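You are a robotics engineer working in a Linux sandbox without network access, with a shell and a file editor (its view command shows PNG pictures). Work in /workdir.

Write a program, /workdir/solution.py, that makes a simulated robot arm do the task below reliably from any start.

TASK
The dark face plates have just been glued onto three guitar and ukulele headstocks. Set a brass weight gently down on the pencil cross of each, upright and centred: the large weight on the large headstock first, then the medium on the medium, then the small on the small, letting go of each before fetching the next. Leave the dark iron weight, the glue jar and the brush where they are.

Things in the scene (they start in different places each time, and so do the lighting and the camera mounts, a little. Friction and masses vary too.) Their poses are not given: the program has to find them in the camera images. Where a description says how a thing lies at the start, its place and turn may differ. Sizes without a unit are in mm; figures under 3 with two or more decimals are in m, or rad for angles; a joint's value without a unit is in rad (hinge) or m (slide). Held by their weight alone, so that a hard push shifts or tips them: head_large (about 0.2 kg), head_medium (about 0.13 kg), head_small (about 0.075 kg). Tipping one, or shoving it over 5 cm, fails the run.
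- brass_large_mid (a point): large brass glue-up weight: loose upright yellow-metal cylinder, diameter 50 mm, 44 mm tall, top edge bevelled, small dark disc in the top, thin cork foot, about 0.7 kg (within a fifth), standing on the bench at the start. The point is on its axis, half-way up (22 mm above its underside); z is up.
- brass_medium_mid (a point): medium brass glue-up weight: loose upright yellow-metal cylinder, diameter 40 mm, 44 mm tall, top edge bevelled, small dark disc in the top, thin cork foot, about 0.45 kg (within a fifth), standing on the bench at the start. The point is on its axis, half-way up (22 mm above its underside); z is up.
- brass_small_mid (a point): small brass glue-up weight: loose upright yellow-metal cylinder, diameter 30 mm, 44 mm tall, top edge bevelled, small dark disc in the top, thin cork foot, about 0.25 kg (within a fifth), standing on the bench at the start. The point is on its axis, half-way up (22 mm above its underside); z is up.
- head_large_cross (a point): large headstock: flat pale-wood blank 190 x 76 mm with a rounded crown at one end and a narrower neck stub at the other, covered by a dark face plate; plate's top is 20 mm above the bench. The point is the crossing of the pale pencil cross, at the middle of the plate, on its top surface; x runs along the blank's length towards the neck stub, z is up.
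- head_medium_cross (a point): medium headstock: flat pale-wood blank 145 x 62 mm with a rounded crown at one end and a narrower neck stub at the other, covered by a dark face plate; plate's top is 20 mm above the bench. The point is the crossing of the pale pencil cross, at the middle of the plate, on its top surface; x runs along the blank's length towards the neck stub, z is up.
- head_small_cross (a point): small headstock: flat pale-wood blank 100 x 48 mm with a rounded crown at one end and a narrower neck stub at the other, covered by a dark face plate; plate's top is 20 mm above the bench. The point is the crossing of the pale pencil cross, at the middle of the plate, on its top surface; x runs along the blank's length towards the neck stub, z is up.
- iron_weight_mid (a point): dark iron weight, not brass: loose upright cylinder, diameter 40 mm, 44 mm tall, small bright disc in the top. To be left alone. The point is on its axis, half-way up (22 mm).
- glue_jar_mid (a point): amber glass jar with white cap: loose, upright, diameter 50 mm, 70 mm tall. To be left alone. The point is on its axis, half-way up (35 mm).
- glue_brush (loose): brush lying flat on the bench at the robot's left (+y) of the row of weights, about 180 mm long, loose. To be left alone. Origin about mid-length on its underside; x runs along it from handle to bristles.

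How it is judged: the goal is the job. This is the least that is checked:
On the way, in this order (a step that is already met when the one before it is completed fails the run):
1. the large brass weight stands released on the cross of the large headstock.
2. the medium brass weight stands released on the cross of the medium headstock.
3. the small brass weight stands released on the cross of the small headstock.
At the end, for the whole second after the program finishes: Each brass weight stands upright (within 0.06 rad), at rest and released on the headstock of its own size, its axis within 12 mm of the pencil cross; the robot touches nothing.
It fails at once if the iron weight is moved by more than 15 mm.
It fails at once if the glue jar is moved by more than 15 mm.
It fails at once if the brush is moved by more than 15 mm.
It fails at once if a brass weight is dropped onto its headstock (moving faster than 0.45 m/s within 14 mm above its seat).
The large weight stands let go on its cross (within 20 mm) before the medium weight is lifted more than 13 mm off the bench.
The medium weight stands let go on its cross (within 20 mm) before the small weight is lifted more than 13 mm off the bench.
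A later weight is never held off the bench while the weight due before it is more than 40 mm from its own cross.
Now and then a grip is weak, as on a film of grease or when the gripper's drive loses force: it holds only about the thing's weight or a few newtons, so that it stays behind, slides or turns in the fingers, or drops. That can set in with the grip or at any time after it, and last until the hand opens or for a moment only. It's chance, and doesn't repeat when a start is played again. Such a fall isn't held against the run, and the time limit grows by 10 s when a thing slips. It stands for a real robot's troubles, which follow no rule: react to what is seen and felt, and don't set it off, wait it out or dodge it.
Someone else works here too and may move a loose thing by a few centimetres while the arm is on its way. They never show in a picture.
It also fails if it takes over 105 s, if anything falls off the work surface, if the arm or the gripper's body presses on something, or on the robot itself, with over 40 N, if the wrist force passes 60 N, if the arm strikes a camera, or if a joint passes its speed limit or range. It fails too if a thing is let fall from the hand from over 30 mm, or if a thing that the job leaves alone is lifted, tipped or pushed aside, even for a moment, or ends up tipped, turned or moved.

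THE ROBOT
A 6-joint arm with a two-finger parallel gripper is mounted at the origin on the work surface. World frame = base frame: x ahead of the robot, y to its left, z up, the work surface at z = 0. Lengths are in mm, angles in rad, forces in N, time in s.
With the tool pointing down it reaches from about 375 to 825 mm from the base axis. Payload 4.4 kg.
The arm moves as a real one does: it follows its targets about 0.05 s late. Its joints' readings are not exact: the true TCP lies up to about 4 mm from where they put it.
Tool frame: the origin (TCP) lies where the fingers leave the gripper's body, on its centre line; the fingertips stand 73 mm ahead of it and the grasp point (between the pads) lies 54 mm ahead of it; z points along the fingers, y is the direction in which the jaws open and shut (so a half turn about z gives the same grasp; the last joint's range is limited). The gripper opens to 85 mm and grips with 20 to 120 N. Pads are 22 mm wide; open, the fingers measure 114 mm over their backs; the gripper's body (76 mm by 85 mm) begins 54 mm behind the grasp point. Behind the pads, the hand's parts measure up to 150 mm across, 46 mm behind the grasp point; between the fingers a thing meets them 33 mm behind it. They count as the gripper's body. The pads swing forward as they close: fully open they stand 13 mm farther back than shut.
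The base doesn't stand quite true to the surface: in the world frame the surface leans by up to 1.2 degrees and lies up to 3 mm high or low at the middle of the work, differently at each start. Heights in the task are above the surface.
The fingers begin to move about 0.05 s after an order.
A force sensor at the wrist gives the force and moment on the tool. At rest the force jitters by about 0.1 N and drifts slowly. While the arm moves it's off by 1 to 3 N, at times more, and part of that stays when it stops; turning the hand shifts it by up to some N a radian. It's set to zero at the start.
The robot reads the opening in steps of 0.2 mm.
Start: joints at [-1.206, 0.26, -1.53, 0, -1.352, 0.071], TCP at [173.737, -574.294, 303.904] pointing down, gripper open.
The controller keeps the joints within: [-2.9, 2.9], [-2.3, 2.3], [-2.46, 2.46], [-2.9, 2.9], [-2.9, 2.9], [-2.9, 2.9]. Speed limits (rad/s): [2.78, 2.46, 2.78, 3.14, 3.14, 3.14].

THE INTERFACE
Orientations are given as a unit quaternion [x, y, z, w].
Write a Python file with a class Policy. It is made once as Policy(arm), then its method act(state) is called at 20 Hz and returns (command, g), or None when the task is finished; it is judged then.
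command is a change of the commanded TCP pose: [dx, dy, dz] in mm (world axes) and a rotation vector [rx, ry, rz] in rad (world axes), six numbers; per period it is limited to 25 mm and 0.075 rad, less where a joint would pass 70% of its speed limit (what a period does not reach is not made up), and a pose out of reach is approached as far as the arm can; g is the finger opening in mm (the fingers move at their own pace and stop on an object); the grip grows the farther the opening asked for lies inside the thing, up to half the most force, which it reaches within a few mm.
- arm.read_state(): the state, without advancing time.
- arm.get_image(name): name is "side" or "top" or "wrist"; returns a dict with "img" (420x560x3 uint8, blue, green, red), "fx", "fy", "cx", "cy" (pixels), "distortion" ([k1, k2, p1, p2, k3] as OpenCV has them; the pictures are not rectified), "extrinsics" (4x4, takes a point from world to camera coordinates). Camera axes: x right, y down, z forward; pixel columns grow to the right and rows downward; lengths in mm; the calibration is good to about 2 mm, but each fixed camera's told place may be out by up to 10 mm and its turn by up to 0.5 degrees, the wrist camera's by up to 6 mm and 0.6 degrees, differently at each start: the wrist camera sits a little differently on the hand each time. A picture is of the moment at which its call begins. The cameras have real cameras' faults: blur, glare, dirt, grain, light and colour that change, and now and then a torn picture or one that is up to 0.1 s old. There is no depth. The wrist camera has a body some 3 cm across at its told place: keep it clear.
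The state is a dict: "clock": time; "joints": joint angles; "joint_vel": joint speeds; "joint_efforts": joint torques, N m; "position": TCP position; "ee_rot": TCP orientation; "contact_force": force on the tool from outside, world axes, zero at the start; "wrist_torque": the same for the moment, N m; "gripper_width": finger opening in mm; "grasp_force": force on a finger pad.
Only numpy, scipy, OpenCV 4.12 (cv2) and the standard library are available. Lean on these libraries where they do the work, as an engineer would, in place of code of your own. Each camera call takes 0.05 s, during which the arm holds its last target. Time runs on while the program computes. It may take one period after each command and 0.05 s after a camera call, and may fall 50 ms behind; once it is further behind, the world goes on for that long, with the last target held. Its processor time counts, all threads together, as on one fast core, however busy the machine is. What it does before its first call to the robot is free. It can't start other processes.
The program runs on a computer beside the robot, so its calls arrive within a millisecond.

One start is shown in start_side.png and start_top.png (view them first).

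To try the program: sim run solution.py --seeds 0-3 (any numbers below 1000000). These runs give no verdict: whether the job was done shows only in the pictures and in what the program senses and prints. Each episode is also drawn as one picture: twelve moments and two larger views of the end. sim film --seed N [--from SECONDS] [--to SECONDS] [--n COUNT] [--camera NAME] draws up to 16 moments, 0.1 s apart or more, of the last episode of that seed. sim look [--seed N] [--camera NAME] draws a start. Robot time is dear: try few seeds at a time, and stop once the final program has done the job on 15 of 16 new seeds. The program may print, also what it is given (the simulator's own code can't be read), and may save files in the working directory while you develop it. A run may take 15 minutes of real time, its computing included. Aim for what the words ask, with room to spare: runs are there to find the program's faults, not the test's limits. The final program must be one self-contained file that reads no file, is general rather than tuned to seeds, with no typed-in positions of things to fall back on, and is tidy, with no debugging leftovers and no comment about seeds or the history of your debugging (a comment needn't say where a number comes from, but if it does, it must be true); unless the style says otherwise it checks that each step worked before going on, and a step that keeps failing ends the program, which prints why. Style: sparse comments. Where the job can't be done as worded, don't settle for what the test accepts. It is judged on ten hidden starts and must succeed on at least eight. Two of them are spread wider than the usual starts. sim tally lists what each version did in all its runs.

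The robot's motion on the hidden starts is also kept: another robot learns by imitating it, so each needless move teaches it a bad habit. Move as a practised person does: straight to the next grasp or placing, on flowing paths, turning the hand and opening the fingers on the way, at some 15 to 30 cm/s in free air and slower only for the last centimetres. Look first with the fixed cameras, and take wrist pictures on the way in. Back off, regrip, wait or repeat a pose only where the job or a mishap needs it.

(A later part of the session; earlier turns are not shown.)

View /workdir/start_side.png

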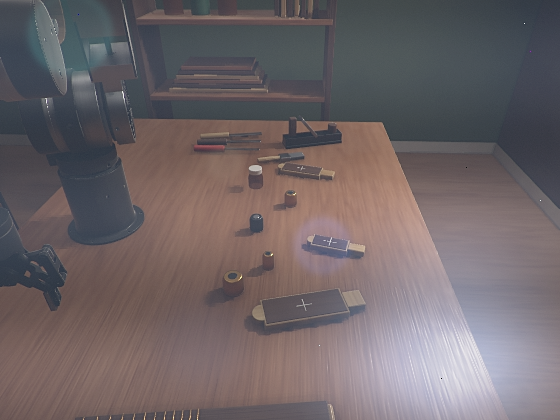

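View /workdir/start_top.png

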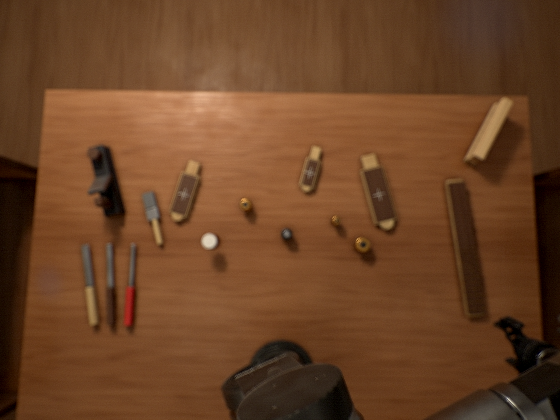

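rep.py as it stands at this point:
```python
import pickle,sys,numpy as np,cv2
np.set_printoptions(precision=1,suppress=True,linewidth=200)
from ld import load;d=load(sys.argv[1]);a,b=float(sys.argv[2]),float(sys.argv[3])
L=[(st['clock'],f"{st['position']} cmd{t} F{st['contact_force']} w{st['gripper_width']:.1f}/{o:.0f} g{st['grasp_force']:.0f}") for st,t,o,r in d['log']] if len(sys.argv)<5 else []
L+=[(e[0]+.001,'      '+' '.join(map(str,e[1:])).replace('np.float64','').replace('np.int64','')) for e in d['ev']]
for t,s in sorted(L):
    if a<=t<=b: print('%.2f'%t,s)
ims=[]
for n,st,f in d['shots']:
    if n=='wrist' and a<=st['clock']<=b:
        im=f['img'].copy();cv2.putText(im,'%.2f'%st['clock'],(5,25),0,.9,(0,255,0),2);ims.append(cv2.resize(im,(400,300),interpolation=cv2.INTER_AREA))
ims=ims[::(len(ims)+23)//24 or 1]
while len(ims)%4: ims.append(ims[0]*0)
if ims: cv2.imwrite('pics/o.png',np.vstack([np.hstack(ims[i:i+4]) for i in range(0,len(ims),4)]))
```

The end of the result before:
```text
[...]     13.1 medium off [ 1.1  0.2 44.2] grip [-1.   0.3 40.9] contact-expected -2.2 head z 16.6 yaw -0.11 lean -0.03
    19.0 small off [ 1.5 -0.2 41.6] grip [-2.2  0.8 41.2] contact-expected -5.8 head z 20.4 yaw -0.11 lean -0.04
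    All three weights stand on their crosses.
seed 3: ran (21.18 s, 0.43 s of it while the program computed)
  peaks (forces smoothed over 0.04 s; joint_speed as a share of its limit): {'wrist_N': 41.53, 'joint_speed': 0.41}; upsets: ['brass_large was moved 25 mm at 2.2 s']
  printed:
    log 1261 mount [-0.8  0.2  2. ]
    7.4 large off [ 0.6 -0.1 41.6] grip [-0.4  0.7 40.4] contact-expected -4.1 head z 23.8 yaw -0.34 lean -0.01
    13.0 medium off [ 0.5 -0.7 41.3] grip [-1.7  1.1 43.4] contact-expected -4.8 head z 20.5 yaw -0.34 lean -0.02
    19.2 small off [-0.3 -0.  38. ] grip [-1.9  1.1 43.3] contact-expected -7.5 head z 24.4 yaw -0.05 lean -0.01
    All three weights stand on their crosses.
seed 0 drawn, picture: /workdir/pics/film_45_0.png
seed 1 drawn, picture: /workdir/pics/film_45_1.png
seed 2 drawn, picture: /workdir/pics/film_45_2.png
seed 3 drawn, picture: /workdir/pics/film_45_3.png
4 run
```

```bash
cd /workdir; python3 rep.py 42951 3.2 6; echo; python3 rep.py 1261 16 19.4;echo; python3 rep.py 61847 4.2 13.1 x;  python3 rep.py 61847 4.7 8.3 | grep cmd | awk 'NR%2'; python3 rep.py 61847 4.2 13.1 x >/dev/null
```

View /workdir/pics/o.png

```text
3.23 [ 510.8 -335.7   88.6] cmd[ 508.8 -335.5   83.5] F[ 0.7  0.2 -0.2] w74.0/74 g0
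3.27 [ 510.6 -336.    86.8] cmd[ 508.8 -335.5   83.5] F[ 0.6  0.3 -0.4] w74.0/49 g0
3.33 [ 510.1 -335.9   85.3] cmd[ 508.8 -335.5   83.5] F[-0.1  0.4 -0.3] w74.0/49 g0
3.38 [ 509.7 -335.8   84.5] cmd[ 508.8 -335.5   83.5] F[ 0.   0.2 -0.3] w68.3/49 g0
3.42 [ 509.3 -335.7   84.1] cmd[ 508.8 -335.5   83.5] F[0.5 0.5 0. ] w61.1/49 g0
3.48 [ 509.  -335.6   83.8] cmd[ 508.8 -335.5   83.5] F[ 0.4  0.2 -0. ] w53.7/49 g0
3.52 [ 508.9 -335.5   83.8] cmd[ 508.8 -335.5   85.2] F[-2.7  3.8 24.3] w49.3/49 g23
3.58 [ 508.9 -335.5   83.8] cmd[ 508.8 -335.5   88.7] F[-1.7  4.1 29.9] w49.3/49 g25
3.62 [ 508.9 -335.5   83.9] cmd[ 508.8 -335.5   94. ] F[-2.2  3.9 22.3] w49.3/49 g25
3.67 [ 508.8 -335.5   84.6] cmd[ 508.8 -335.5  101. ] F[ 0.8 -0.3 -7.4] w49.1/44 g25
3.73 [ 507.4 -334.7   86.9] cmd[ 508.9 -335.4  114.1] F[ 1.   0.4 -8.1] w49.1/44 g26
3.77 [ 504.9 -333.3   91.6] cmd[ 509.  -332.8  124. ] F[ 0.5  0.5 -8.3] w48.0/44 g63
3.78       grip large True [ 0.9 -0.2 38.8 -1. ] [0.61, ((1.0), (-0.5), (-0.03))]
3.78       head large False [ 559.5 -110.8   20. ] (0.49, (1.0), (38), [(47), (43)])
3.88 [ 504.4 -333.   108. ] cmd[ 509.8 -328.2  130.7] F[ 1.  -0.2 -7.6] w48.0/44 g63
3.92 [ 504.5 -332.8  117.1] cmd[ 512.3 -316.9  138.4] F[-2.4 -0.8 -7.9] w48.0/44 g63
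3.98 [ 506.1 -330.7  126.8] cmd[ 516.6 -297.1  143.6] F[-2.8 -2.3 -7.8] w48.0/44 g63
3.98       grip large True [ 0.9 -0.1 38.8 -1. ] [0.59, ((1.0), (0.0), (-0.02))]
3.98       head large False [ 559.5 -110.8   20. ] (0.03,)
4.08 [ 514.1 -319.5  143.7] cmd[ 519.6 -284.   144.7] F[-0.5 -4.6 -4.2] w48.0/44 g63
4.12 [ 518.4 -307.2  148.1] cmd[ 524.  -264.2  144.8] F[ 0.3 -2.1 -3.8] w48.0/44 g63
4.17 [ 522.2 -290.8  149.9] cmd[ 528.6 -244.5  145. ] F[ 0.6 -2.4 -4.1] w48.0/44 g63
4.18       grip large True [ 0.7 -0.1 39.2 -1.7] [0.58, ((1.0), (-0.4), (-0.02))]
4.18       head large False [ 559.5 -110.8   20. ] (0.14, (0.85), (7), [(28), (0)])
4.28 [ 525.8 -260.4  149.5] cmd[ 531.6 -231.3  145.1] F[ 0.1 -1.2 -5.6] w48.0/44 g63
4.33 [ 527.7 -247.5  148.7] cmd[ 536.  -211.6  145.1] F[ 0.3 -0.7 -5.4] w48.0/44 g63
4.38 [ 530.3 -232.6  147.8] cmd[ 541.8 -191.7  143. ] F[ 0.5 -2.1 -3.9] w48.0/44 g63
4.38       grip large True [ 0.8 -0.1 39.  -1.1] [0.56, ((1.0), (0.2), (-0.02))]
4.38       head large True [ 562.2 -110.6   15.9] (0.28, (0.85), (25), [(39), (34)])
4.47 [ 535.7 -206.2  146.5] cmd[ 545.2 -178.5  142.2] F[-1.3 -1.4 -5. ] w48.0/44 g63
4.53 [ 539.9 -194.4  145.7] cmd[ 550.  -158.7  141.5] F[ 2.4 -0.4 -4.7] w48.0/44 g63
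4.58 [ 544.1 -180.   144.6] cmd[ 553.8 -142.4  139.3] F[ 0.9 -2.2 -4.5] w48.0/44 g63
4.58       grip large True [ 0.9 -0.2 38.8 -0.7] [0.55, ((1.0), (0.2), (-0.01))]
4.58       head large True [ 562.2 -110.6   15.3] (0.46, (0.76), (25), [(34), (45)])
4.67 [ 550.4 -153.8  142.5] cmd[ 556.2 -132.4  137. ] F[-0.3 -1.6 -6.4] w48.0/44 g63
4.72 [ 553.4 -143.8  141.9] cmd[ 558.9 -120.4  132.2] F[ 0.6 -0.3 -4.9] w48.0/44 g63
4.78 [ 556.8 -133.2  141.1] cmd[ 560.6 -115.6  128.2] F[ 0.1 -0.6 -4.6] w48.0/44 g63
4.78       grip large True [ 0.9 -0.2 38.7 -0.5] [0.47, ((1.0), (0.0), (-0.0))]
4.78       head large True [ 563.2 -110.9   15.2] (0.37, (0.99), (20), [(34), (36)])
4.88 [ 561.  -117.5  137.5] cmd[ 561.5 -112.3  123.6] F[-0.   2.  -4.7] w48.0/44 g63
4.92 [ 562.4 -114.8  134.7] cmd[ 562.  -110.6  117.4] F[-0.3  0.9 -5. ] w48.0/44 g63
4.97 [ 564.  -112.8  130.3] cmd[ 562.2 -110.9  115. ] F[ 0.2  0.4 -3.6] w48.0/44 g63
4.98       grip large True [ 0.9 -0.2 38.8 -0.6] [0.56, ((1.0), (-0.1), (-0.0))]
4.98       head large True [ 563.2 -111.5   16.8] (0.26, (1.0), (21), [(32), (23)])
5.08 [ 562.4 -111.2  118.3] cmd[ 562.2 -111.   112.4] F[-1.1  0.3 -6.3] w48.0/44 g63
5.12 [ 561.  -111.   113.5] cmd[ 562.2 -111.1  110.5] F[-0.3  0.2 -6. ] w48.0/44 g63
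5.17 [ 560.7 -111.   109.8] cmd[ 562.3 -111.2  108.8] F[-0.1  0.1 -6.2] w48.0/49 g63
5.22 [ 560.6 -111.   107.4] cmd[ 562.3 -111.2  107.4] F[ 0.1  0.8 -6.2] w48.0/49 g63
5.28 [ 560.8 -111.   106.1] cmd[ 562.3 -111.2  106.2] F[ 0.2  0.3 -6.2] w48.8/49 g37
5.33 [ 561.3 -111.1  105.6] cmd[ 562.3 -111.3  105.2] F[-0.3  0.3 -5.6] w48.8/49 g37
5.38 [ 561.9 -111.1  105.5] cmd[ 562.3 -111.3  104.4] F[ 0.1  0.2 -6. ] w48.8/49 g37
5.42 [ 562.3 -111.2  105.5] cmd[ 562.3 -111.3  103.7] F[ 0.2  0.3 -5.9] w48.8/49 g37
5.47 [ 562.7 -111.3  105.5] cmd[ 562.3 -111.3  103.7] F[ 0.   0.4 -5.7] w48.8/49 g37
5.53 [ 562.9 -111.3  105.4] cmd[ 562.3 -111.3  103. ] F[ 0.5  0.3 -5.5] w48.8/49 g37
5.58 [ 563.  -111.3  105.3] cmd[ 562.3 -111.3  102.3] F[ 0.1  0.4 -5.4] w48.8/49 g37
5.62 [ 563.1 -111.3  105. ] cmd[ 562.3 -111.3  101.6] F[ 0.   0.6 -5.4] w48.8/49 g37
5.67 [ 563.2 -111.3  104.4] cmd[ 562.3 -111.3  100.9] F[ 0.4  0.6 -5.4] w48.8/49 g37
5.72 [ 563.  -111.3  103.4] cmd[ 562.3 -111.3  100.2] F[ 0.   0.5 -5.6] w48.8/49 g37
5.78 [ 563.  -111.4  102.7] cmd[ 562.3 -111.3  102.7] F[-4.8  7.7 57.7] w48.9/74 g41

16.08 [381.7 288.1  88.5] cmd[381.3 287.1  82.8] F[-0.8 -0.1 -1. ] w53.9/54 g0
16.13 [381.9 288.3  87.3] cmd[381.3 287.1  81. ] F[-0.3 -0.2 -0.2] w53.9/54 g0
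16.18 [382.3 288.7  86. ] cmd[381.3 287.1  81. ] F[ 0.2 -0.4 -0. ] w53.9/29 g0
16.23 [382.3 288.6  84.4] cmd[381.3 287.1  81. ] F[ 0.7 -0.2  0.4] w53.9/29 g0
16.28 [381.7 288.1  83.2] cmd[381.3 287.1  81. ] F[-0.  -0.3 -0.1] w48.2/29 g0
16.33 [381.3 287.8  82.4] cmd[381.3 287.1  81. ] F[-0.1 -0.3 -0.3] w40.8/29 g0
16.38 [381.1 287.6  82.1] cmd[381.3 287.1  81. ] F[-0.2 -0.1 -0.4] w33.3/29 g0
16.43 [381.2 287.6  82.1] cmd[381.3 287.1  82.8] F[-2.9 -2.4 14.1] w29.3/29 g22
16.48 [381.1 287.6  82.1] cmd[381.3 287.1  86.3] F[-2.5 -2.4 15.8] w29.3/29 g24
16.53 [381.2 287.6  82.1] cmd[381.3 287.1  91.5] F[-2.7 -2.8  9.1] w29.3/29 g23
16.58 [380.9 287.4  83. ] cmd[381.3 287.1  98.5] F[ 0.7  1.3 -3.2] w29.3/24 g23
16.63 [379.1 285.7  85.6] cmd[381.4 287.1 111.7] F[-0.8 -0.  -3.5] w29.3/24 g23
16.68 [377.  283.8  90.8] cmd[385.  287.7 125.5] F[ 0.6 -0.2 -4.6] w28.2/24 g59
16.68       grip small True [-2.1  1.2 43.6 -0.6] [0.55, ((1.0), (-4.5), (-0.02))]
16.68       head small False [550.  292.8  22.9] (0.44, (0.89), (35), [(26), (35)])
16.78 [376.8 283.5 107.4] cmd[389.4 288.1 133.5] F[ 1.2  1.7 -4.7] w28.2/24 g59
16.83 [378.1 282.9 117.8] cmd[400.1 288.5 143. ] F[-1.2  0.1 -4.5] w28.2/24 g59
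16.88 [383.1 283.7 129.6] cmd[420.1 289.4 150.3] F[-2.5  0.9 -4.3] w28.2/24 g59
16.88       grip small True [-2.3  1.3 44.  -1. ] [0.64, ((1.0), (-0.4), (-0.02))]
16.88       head small False [550.  292.8  22.9] (0.44, (0.89), (35), [(26), (35)])
16.98 [402.4 288.8 149.8] cmd[433.6 289.9 152.1] F[-1.5  1.9 -2.3] w28.2/24 g59
17.03 [414.8 289.2 157.2] cmd[454.  290.6 152.6] F[-2.7 -0.3 -0.3] w28.2/24 g59
17.08 [431.7 290.3 162.7] cmd[474.7 291.5 152.8] F[-1.6  1.7 -0.1] w28.2/24 g59
17.08       grip small True [-2.3  1.3 44.  -1.8] [0.65, ((1.0), (-0.1), (-0.02))]
17.08       head small True [550.9 293.3  23.1] (0.32, (1.0), (15), [(18), (22)])
17.18 [463.5 292.8 162.4] cmd[488.4 292.1 152.9] F[ 1.3  2.5 -2.8] w28.2/24 g59
17.23 [474.1 291.6 158.4] cmd[508.7 292.8 152.5] F[-1.3 -1.1 -4.2] w28.2/24 g59
17.28 [487.1 290.7 155.3] cmd[524.1 293.5 151.1] F[-1.5 -0.8 -5.8] w28.2/24 g59
17.28       grip small True [-2.5  1.3 44.3 -1.5] [0.65, ((1.0), (-0.3), (-0.01))]
17.28       head small True [551.2 293.4  23.2] (0.48, (1.0), (35), [(37), (41)])
17.38 [514.3 292.  151.1] cmd[534.  293.8 148.9] F[ 1.3  0.  -3.3] w28.2/24 g59
17.43 [523.3 292.1 148.9] cmd[545.3 294.2 143.9] F[-1.1 -0.5 -3.6] w28.2/24 g59
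17.48 [533.2 292.4 147.2] cmd[549.8 294.4 140.4] F[-0.2 -0.3 -3.5] w28.2/24 g59
17.48       grip small True [-2.6  1.4 44.5 -2. ] [0.67, ((1.0), (-0.1), (-0.03))]
17.48       head small True [551.2 293.3  23.5] (0.52, (1.0), (35), [(41), (37)])
17.58 [548.9 293.7 142.1] cmd[552.6 294.5 135.9] F[ 1.3  0.5 -2.7] w28.2/24 g59
17.63 [550.9 293.6 138.6] cmd[553.8 294.5 130. ] F[ 0.9  0.  -2.7] w28.2/24 g59
17.68 [551.1 292.9 134.8] cmd[553.5 294.4 127. ] F[ 0.  -0.7 -1.7] w28.2/24 g59
17.68       grip small True [-1.9  1.1 43.3 -0.6] [0.67, ((0.975), (1.1), (-0.02))]
17.68       head small True [551.2 293.3  24.4] (0.3, (1.0), (11), [(20), (18)])
17.78 [552.1 293.3 129. ] cmd[553.4 294.3 124.3] F[-0.5 -0.  -3.5] w28.2/24 g59
17.83 [553.2 294.  128.4] cmd[553.3 294.3 122.3] F[-0.7  0.5 -3. ] w28.2/29 g59
17.88 [554.6 294.8 128.3] cmd[553.3 294.3 120.6] F[-0.2  0.1 -3.1] w28.2/29 g59
17.93 [555.5 295.4 128. ] cmd[553.2 294.3 119.2] F[ 0.   0.1 -2.6] w28.9/29 g35
17.98 [556.1 295.8 127.3] cmd[553.2 294.2 118. ] F[ 0.3 -0.  -2.4] w28.9/29 g34
18.03 [556.1 295.8 125.8] cmd[553.2 294.2 117.1] F[ 0.1 -0.3 -2. ] w28.9/29 g34
18.08 [555.6 295.5 123.6] cmd[553.2 294.2 116.3] F[-0.3  0.1 -2.4] w28.9/29 g34
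18.13 [554.8 295.  121.1] cmd[553.2 294.2 115.8] F[ 0.  -0.6 -2.5] w28.9/29 g34
18.18 [554.  294.5 118.7] cmd[553.2 294.2 115.1] F[ 0.4 -0.6 -3. ] w28.9/29 g34
18.23 [553.3 294.1 116.8] cmd[553.2 294.2 114.4] F[ 0.1 -0.2 -2.8] w28.9/29 g34
18.28 [553.  293.9 115.3] cmd[553.2 294.2 113.7] F[ 0.1  0.1 -2.9] w28.9/29 g34
18.33 [553.  293.9 114.4] cmd[553.2 294.2 113. ] F[-0.1  0.5 -2.5] w28.9/29 g34
18.38 [553.1 293.9 113.8] cmd[553.2 294.2 112.3] F[-0.  -0.2 -2.6] w28.9/29 g34
18.43 [553.2 294.  113.3] cmd[553.2 294.2 111.6] F[-0.1  0.1 -2.5] w28.9/29 g34
18.48 [553.4 294.1 112.9] cmd[553.2 294.2 110.9] F[ 0.1  0.2 -2.6] w28.9/29 g34
18.53 [553.5 294.1 112.5] cmd[553.2 294.2 110.2] F[ 0.2  0.1 -2.6] w28.9/29 g34
18.58 [553.5 294.2 111.9] cmd[553.2 294.2 109.5] F[ 0.1 -0.1 -2.9] w28.9/29 g34
18.63 [553.5 294.2 111.2] cmd[553.2 294.2 108.8] F[-0.  -0.  -2.6] w28.9/29 g34
18.68 [553.4 294.1 110.5] cmd[553.2 294.2 108.1] F[-0.2  0.2 -2.8] w28.9/29 g34
18.73 [553.3 294.1 109.6] cmd[553.2 294.2 107.4] F[ 0.1  0.3 -2.8] w28.9/29 g34
18.78 [553.3 294.  108.8] cmd[553.2 294.2 106.7] F[-0.1 -0.  -2.8] w28.9/29 g34
18.83 [553.2 294.  107.9] cmd[553.2 294.2 106. ] F[ 0.1 -0.2 -2.7] w28.9/29 g34
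18.88 [553.2 294.  107.1] cmd[553.2 294.2 105.3] F[ 0.   0.2 -3. ] w28.9/29 g34
18.93 [553.2 294.  106.3] cmd[553.2 294.2 104.6] F[-0.2 -0.2 -2.5] w28.9/29 g34
18.98 [553.2 294.  105.6] cmd[553.2 294.2 103.9] F[-0.2  0.2 -2.4] w28.9/29 g34
19.03 [553.2 294.  105.3] cmd[553.2 294.2 105.3] F[-4.5 -1.  37.4] w28.9/54 g37
19.08 [553.2 294.  105.2] cmd[553.2 294.2 105.3] F[-4.6 -0.8 44.7] w28.9/54 g38
19.13 [553.1 293.9 105. ] cmd[553.2 294.2 105.3] F[0.4 0.3 0.5] w34.8/54 g0
19.18 [553.  293.9 104.9] cmd[553.2 294.2 107. ] F[-0.3 -0.2  0.3] w42.1/54 g0
19.18       head small True [551.6 292.9  24.4] (0.23, (0.94), (11), [(11), (10)])
19.18       wt small True [551.3 292.9  62.5] [0.7, ((1.0), (0.3), (-0.0))]
19.28 [553.  293.9 104.9] cmd[553.2 294.2 117.5] F[-0.2 -0.1 -0.1] w53.7/54 g0
19.33 [552.9 293.8 105.1] cmd[553.2 294.2 124.5] F[ 0.9  0.5 -1.4] w53.9/54 g0
19.38 [550.6 292.3 107.7] cmd[553.2 294.2 133.3] F[-0.  -1.1 -1.5] w53.9/54 g0

4.37       wt large True [390.  211.6  48.6] [0.91, ((1.0), (2.7), (0.0))]
5.27       grip large True [ 0.8  0.5 37.6  0.8] [0.73, ((1.0), (1.0), (-0.0))]
5.27       head large False [576.5 307.3  20. ] None
5.47       grip large True [ 0.9  0.5 37.5  0.5] [0.69, ((1.0), (0.1), (0.01))]
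5.47       head large False [576.5 307.3  20. ] (0.09, (0.73), (6), [(13), (0)])
5.67       grip large True [ 1.   0.5 37.5  0.4] [0.68, ((1.0), (0.0), (0.03))]
5.67       head large True [664.2 337.8 119.9] (0.24, (1.0), (18), [(30), (0)])
5.87       grip large True [ 0.5  0.6 38.   0.2] [0.58, ((1.0), (-0.6), (-0.01))]
5.87       head large False [664.2 337.8 119.9] (0.24, (1.0), (18), [(30), (0)])
6.07       grip large True [ 0.4  0.7 38.2  0.7] [0.54, ((1.0), (-0.2), (0.0))]
6.07       head large False [664.2 337.8 119.9] (0.15, (0.48), (14), [(28), (7)])
6.27       grip large True [ 0.9  0.6 37.6  0.3] [0.61, ((1.0), (0.6), (0.0))]
6.27       head large False [664.2 337.8 119.9] (0.15, (0.36), (18), [(36), (0)])
6.47       grip large True [ 0.9  0.5 37.5  0.5] [0.61, ((1.0), (0.1), (0.0))]
6.47       head large False [664.2 337.8 119.9] (0.15, (0.58), (11), [(0), (28)])
6.67       grip large True [ 0.9  0.6 37.6  0.5] [0.6, ((1.0), (-0.1), (0.01))]
6.67       head large False [664.2 337.8 119.9] (0.14, (0.48), (19), [(7), (6)])
8.87       grip large True [ 0.9  0.6 37.4  0.4] [0.6, ((1.0), (0.2), (0.02))]
8.87       head large True [465.4 288.8 181.2] (0.19, (0.82), (21), [(0), (35)])
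9.17       grip large True [ 0.8  0.6 37.5  0.6] [0.6, ((1.0), (-0.0), (-0.01))]
9.17       head large False [465.4 288.8 181.2] (0.19, (0.82), (21), [(0), (35)])
9.37       grip large True [ 0.7  0.6 37.8  0.6] [0.61, ((1.0), (-0.4), (0.0))]
9.37       head large False [465.4 288.8 181.2] (0.04,)
9.57       grip large True [ 0.6  0.6 37.8  0.5] [0.61, ((1.0), (-0.0), (0.01))]
9.57       head large False [465.4 288.8 181.2] (0.07, (0.46), (3), [(0), (16)])
9.77       grip large True [ 0.6  0.6 37.9  0.4] [0.64, ((1.0), (-0.1), (0.01))]
9.77       head large False [465.4 288.8 181.2] (0.1, (0.9), (21), [(0), (6)])
9.97       grip large True [ 0.6  0.6 37.9  0.3] [0.64, ((1.0), (0.0), (0.01))]
9.97       head large False [465.4 288.8 181.2] (0.13, (0.76), (16), [(0), (13)])
10.17       grip large True [ 0.5  0.7 38.   0.2] [0.62, ((1.0), (-0.1), (0.01))]
10.17       head large False [465.4 288.8 181.2] (0.12, (0.45), (21), [(0), (34)])
13.02       grip large True [ 0.5  0.7 37.8  0.2] [0.64, ((1.0), (0.2), (0.02))]
13.02       head large False [465.4 288.8 181.2] (0.11, (0.22), (4), [(4), (17)])
4.72 [391.9 213.   92.5] cmd[390.  211.6  86.5] F[-0.9 -1.4  0.1] w74.0/74 g0
4.82 [391.2 212.2  88.8] cmd[390.  211.6  86.5] F[-0.7 -1.2 -0.4] w74.0/49 g0
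4.92 [390.2 211.4  87.2] cmd[390.  211.6  86.5] F[-0.7 -1.1 -0. ] w61.1/49 g0
5.02 [390.3 211.4  87.2] cmd[390.  211.6  88.3] F[-3.2 -3.8 23.4] w49.3/49 g25
5.12 [390.3 211.4  87.3] cmd[390.  211.6  97. ] F[-4.  -4.3 11.3] w49.3/49 g27
5.22 [387.8 209.8  91.1] cmd[390.2 211.6 117.1] F[ 0.  -1.9 -8.6] w49.1/44 g27
5.37 [385.3 207.9 112.5] cmd[397.4 212.1 132.1] F[-0.2 -0.1 -7.8] w48.2/44 g64
5.47 [392.2 208.9 130.5] cmd[429.5 214.3 142.9] F[-5.1 -1.7 -7.3] w48.2/44 g64
5.62 [425.1 213.9 151.1] cmd[462.9 217.5 143.6] F[-4.4 -0.8 -5.2] w48.2/44 g64
5.77 [471.9 218.9 151.2] cmd[507.  232.1 159.2] F[ 2.8 -0.9 -8.9] w48.2/44 g64
5.87 [496.9 225.3 155.2] cmd[547.7 255.4 172.8] F[-5.7 -6.7 -9.5] w48.2/44 g64
6.02 [547.4 251.2 170.3] cmd[584.  285.6 185.5] F[-3.7 -3.5 -8.9] w48.2/44 g64
6.17 [594.4 286.5 189.2] cmd[617.1 312.  199.4] F[ 4.2  1.9 -6.7] w48.2/44 g64
6.27 [613.9 304.  198.3] cmd[640.8 328.2 206.7] F[-5.2 -3.1 -6.1] w48.2/44 g64
6.42 [641.6 323.8 202.5] cmd[651.7 333.4 211.4] F[-3.7 -1.8 -9. ] w48.2/44 g64
6.57 [656.  332.2 208.3] cmd[659.5 336.4 216.6] F[ 0.5 -0.2 -8.7] w48.2/44 g64
6.67 [659.2 334.  214.3] cmd[662.  337.3 212.1] F[-0.7 -1.5 -6.2] w48.2/44 g64
6.82 [662.6 336.  215.9] cmd[662.7 337.5 209.3] F[-1. -1. -7.] w48.2/49 g64
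6.92 [662.1 335.7 212.5] cmd[663.  337.6 207.2] F[-1.5 -0.8 -6.5] w48.8/49 g40
7.02 [661.8 335.6 208.7] cmd[663.1 337.7 205.7] F[-1.4 -1.  -7.1] w48.8/49 g40
7.12 [662.6 336.  205.9] cmd[663.2 337.7 204.7] F[-1.  -0.6 -7.1] w48.8/49 g40
7.22 [663.  336.3 204.7] cmd[663.2 337.7 203.3] F[-1.1 -0.6 -7.2] w48.8/49 g40
7.32 [663.7 336.7 204.5] cmd[663.2 337.7 201.9] F[-0.8 -0.8 -7. ] w48.8/49 g40
7.42 [664.4 337.1 204.2] cmd[663.2 337.7 200.5] F[-1.3 -0.7 -7. ] w48.8/49 g40
7.52 [664.9 337.4 203.4] cmd[663.2 337.7 199.1] F[-0.8 -0.8 -7. ] w48.8/49 g40
7.62 [665.3 337.6 202.2] cmd[663.2 337.7 197.7] F[-1.  -0.7 -7.1] w48.8/49 g40
7.72 [665.5 337.7 200.7] cmd[663.2 337.7 196.3] F[-0.6 -0.4 -6.9] w48.8/49 g40
7.82 [664.7 337.3 198.2] cmd[663.2 337.7 194.9] F[-0.7 -0.6 -7.2] w48.8/49 g40
7.92 [663.7 337.4 195.8] cmd[663.2 337.7 193.5] F[-1.2 -0.  -6.8] w48.8/49 g40
8.02 [663.3 337.6 194.1] cmd[663.2 337.7 192.1] F[-1.1 -1.1 -7.1] w48.8/49 g40
8.12 [663.3 337.7 192.8] cmd[663.2 337.7 190.7] F[-1.1 -0.6 -6.9] w48.8/49 g40
8.22 [663.3 337.7 191.5] cmd[662.2 336.9 191.3] F[-1.2 -0.7 -6.7] w48.8/49 g40
```

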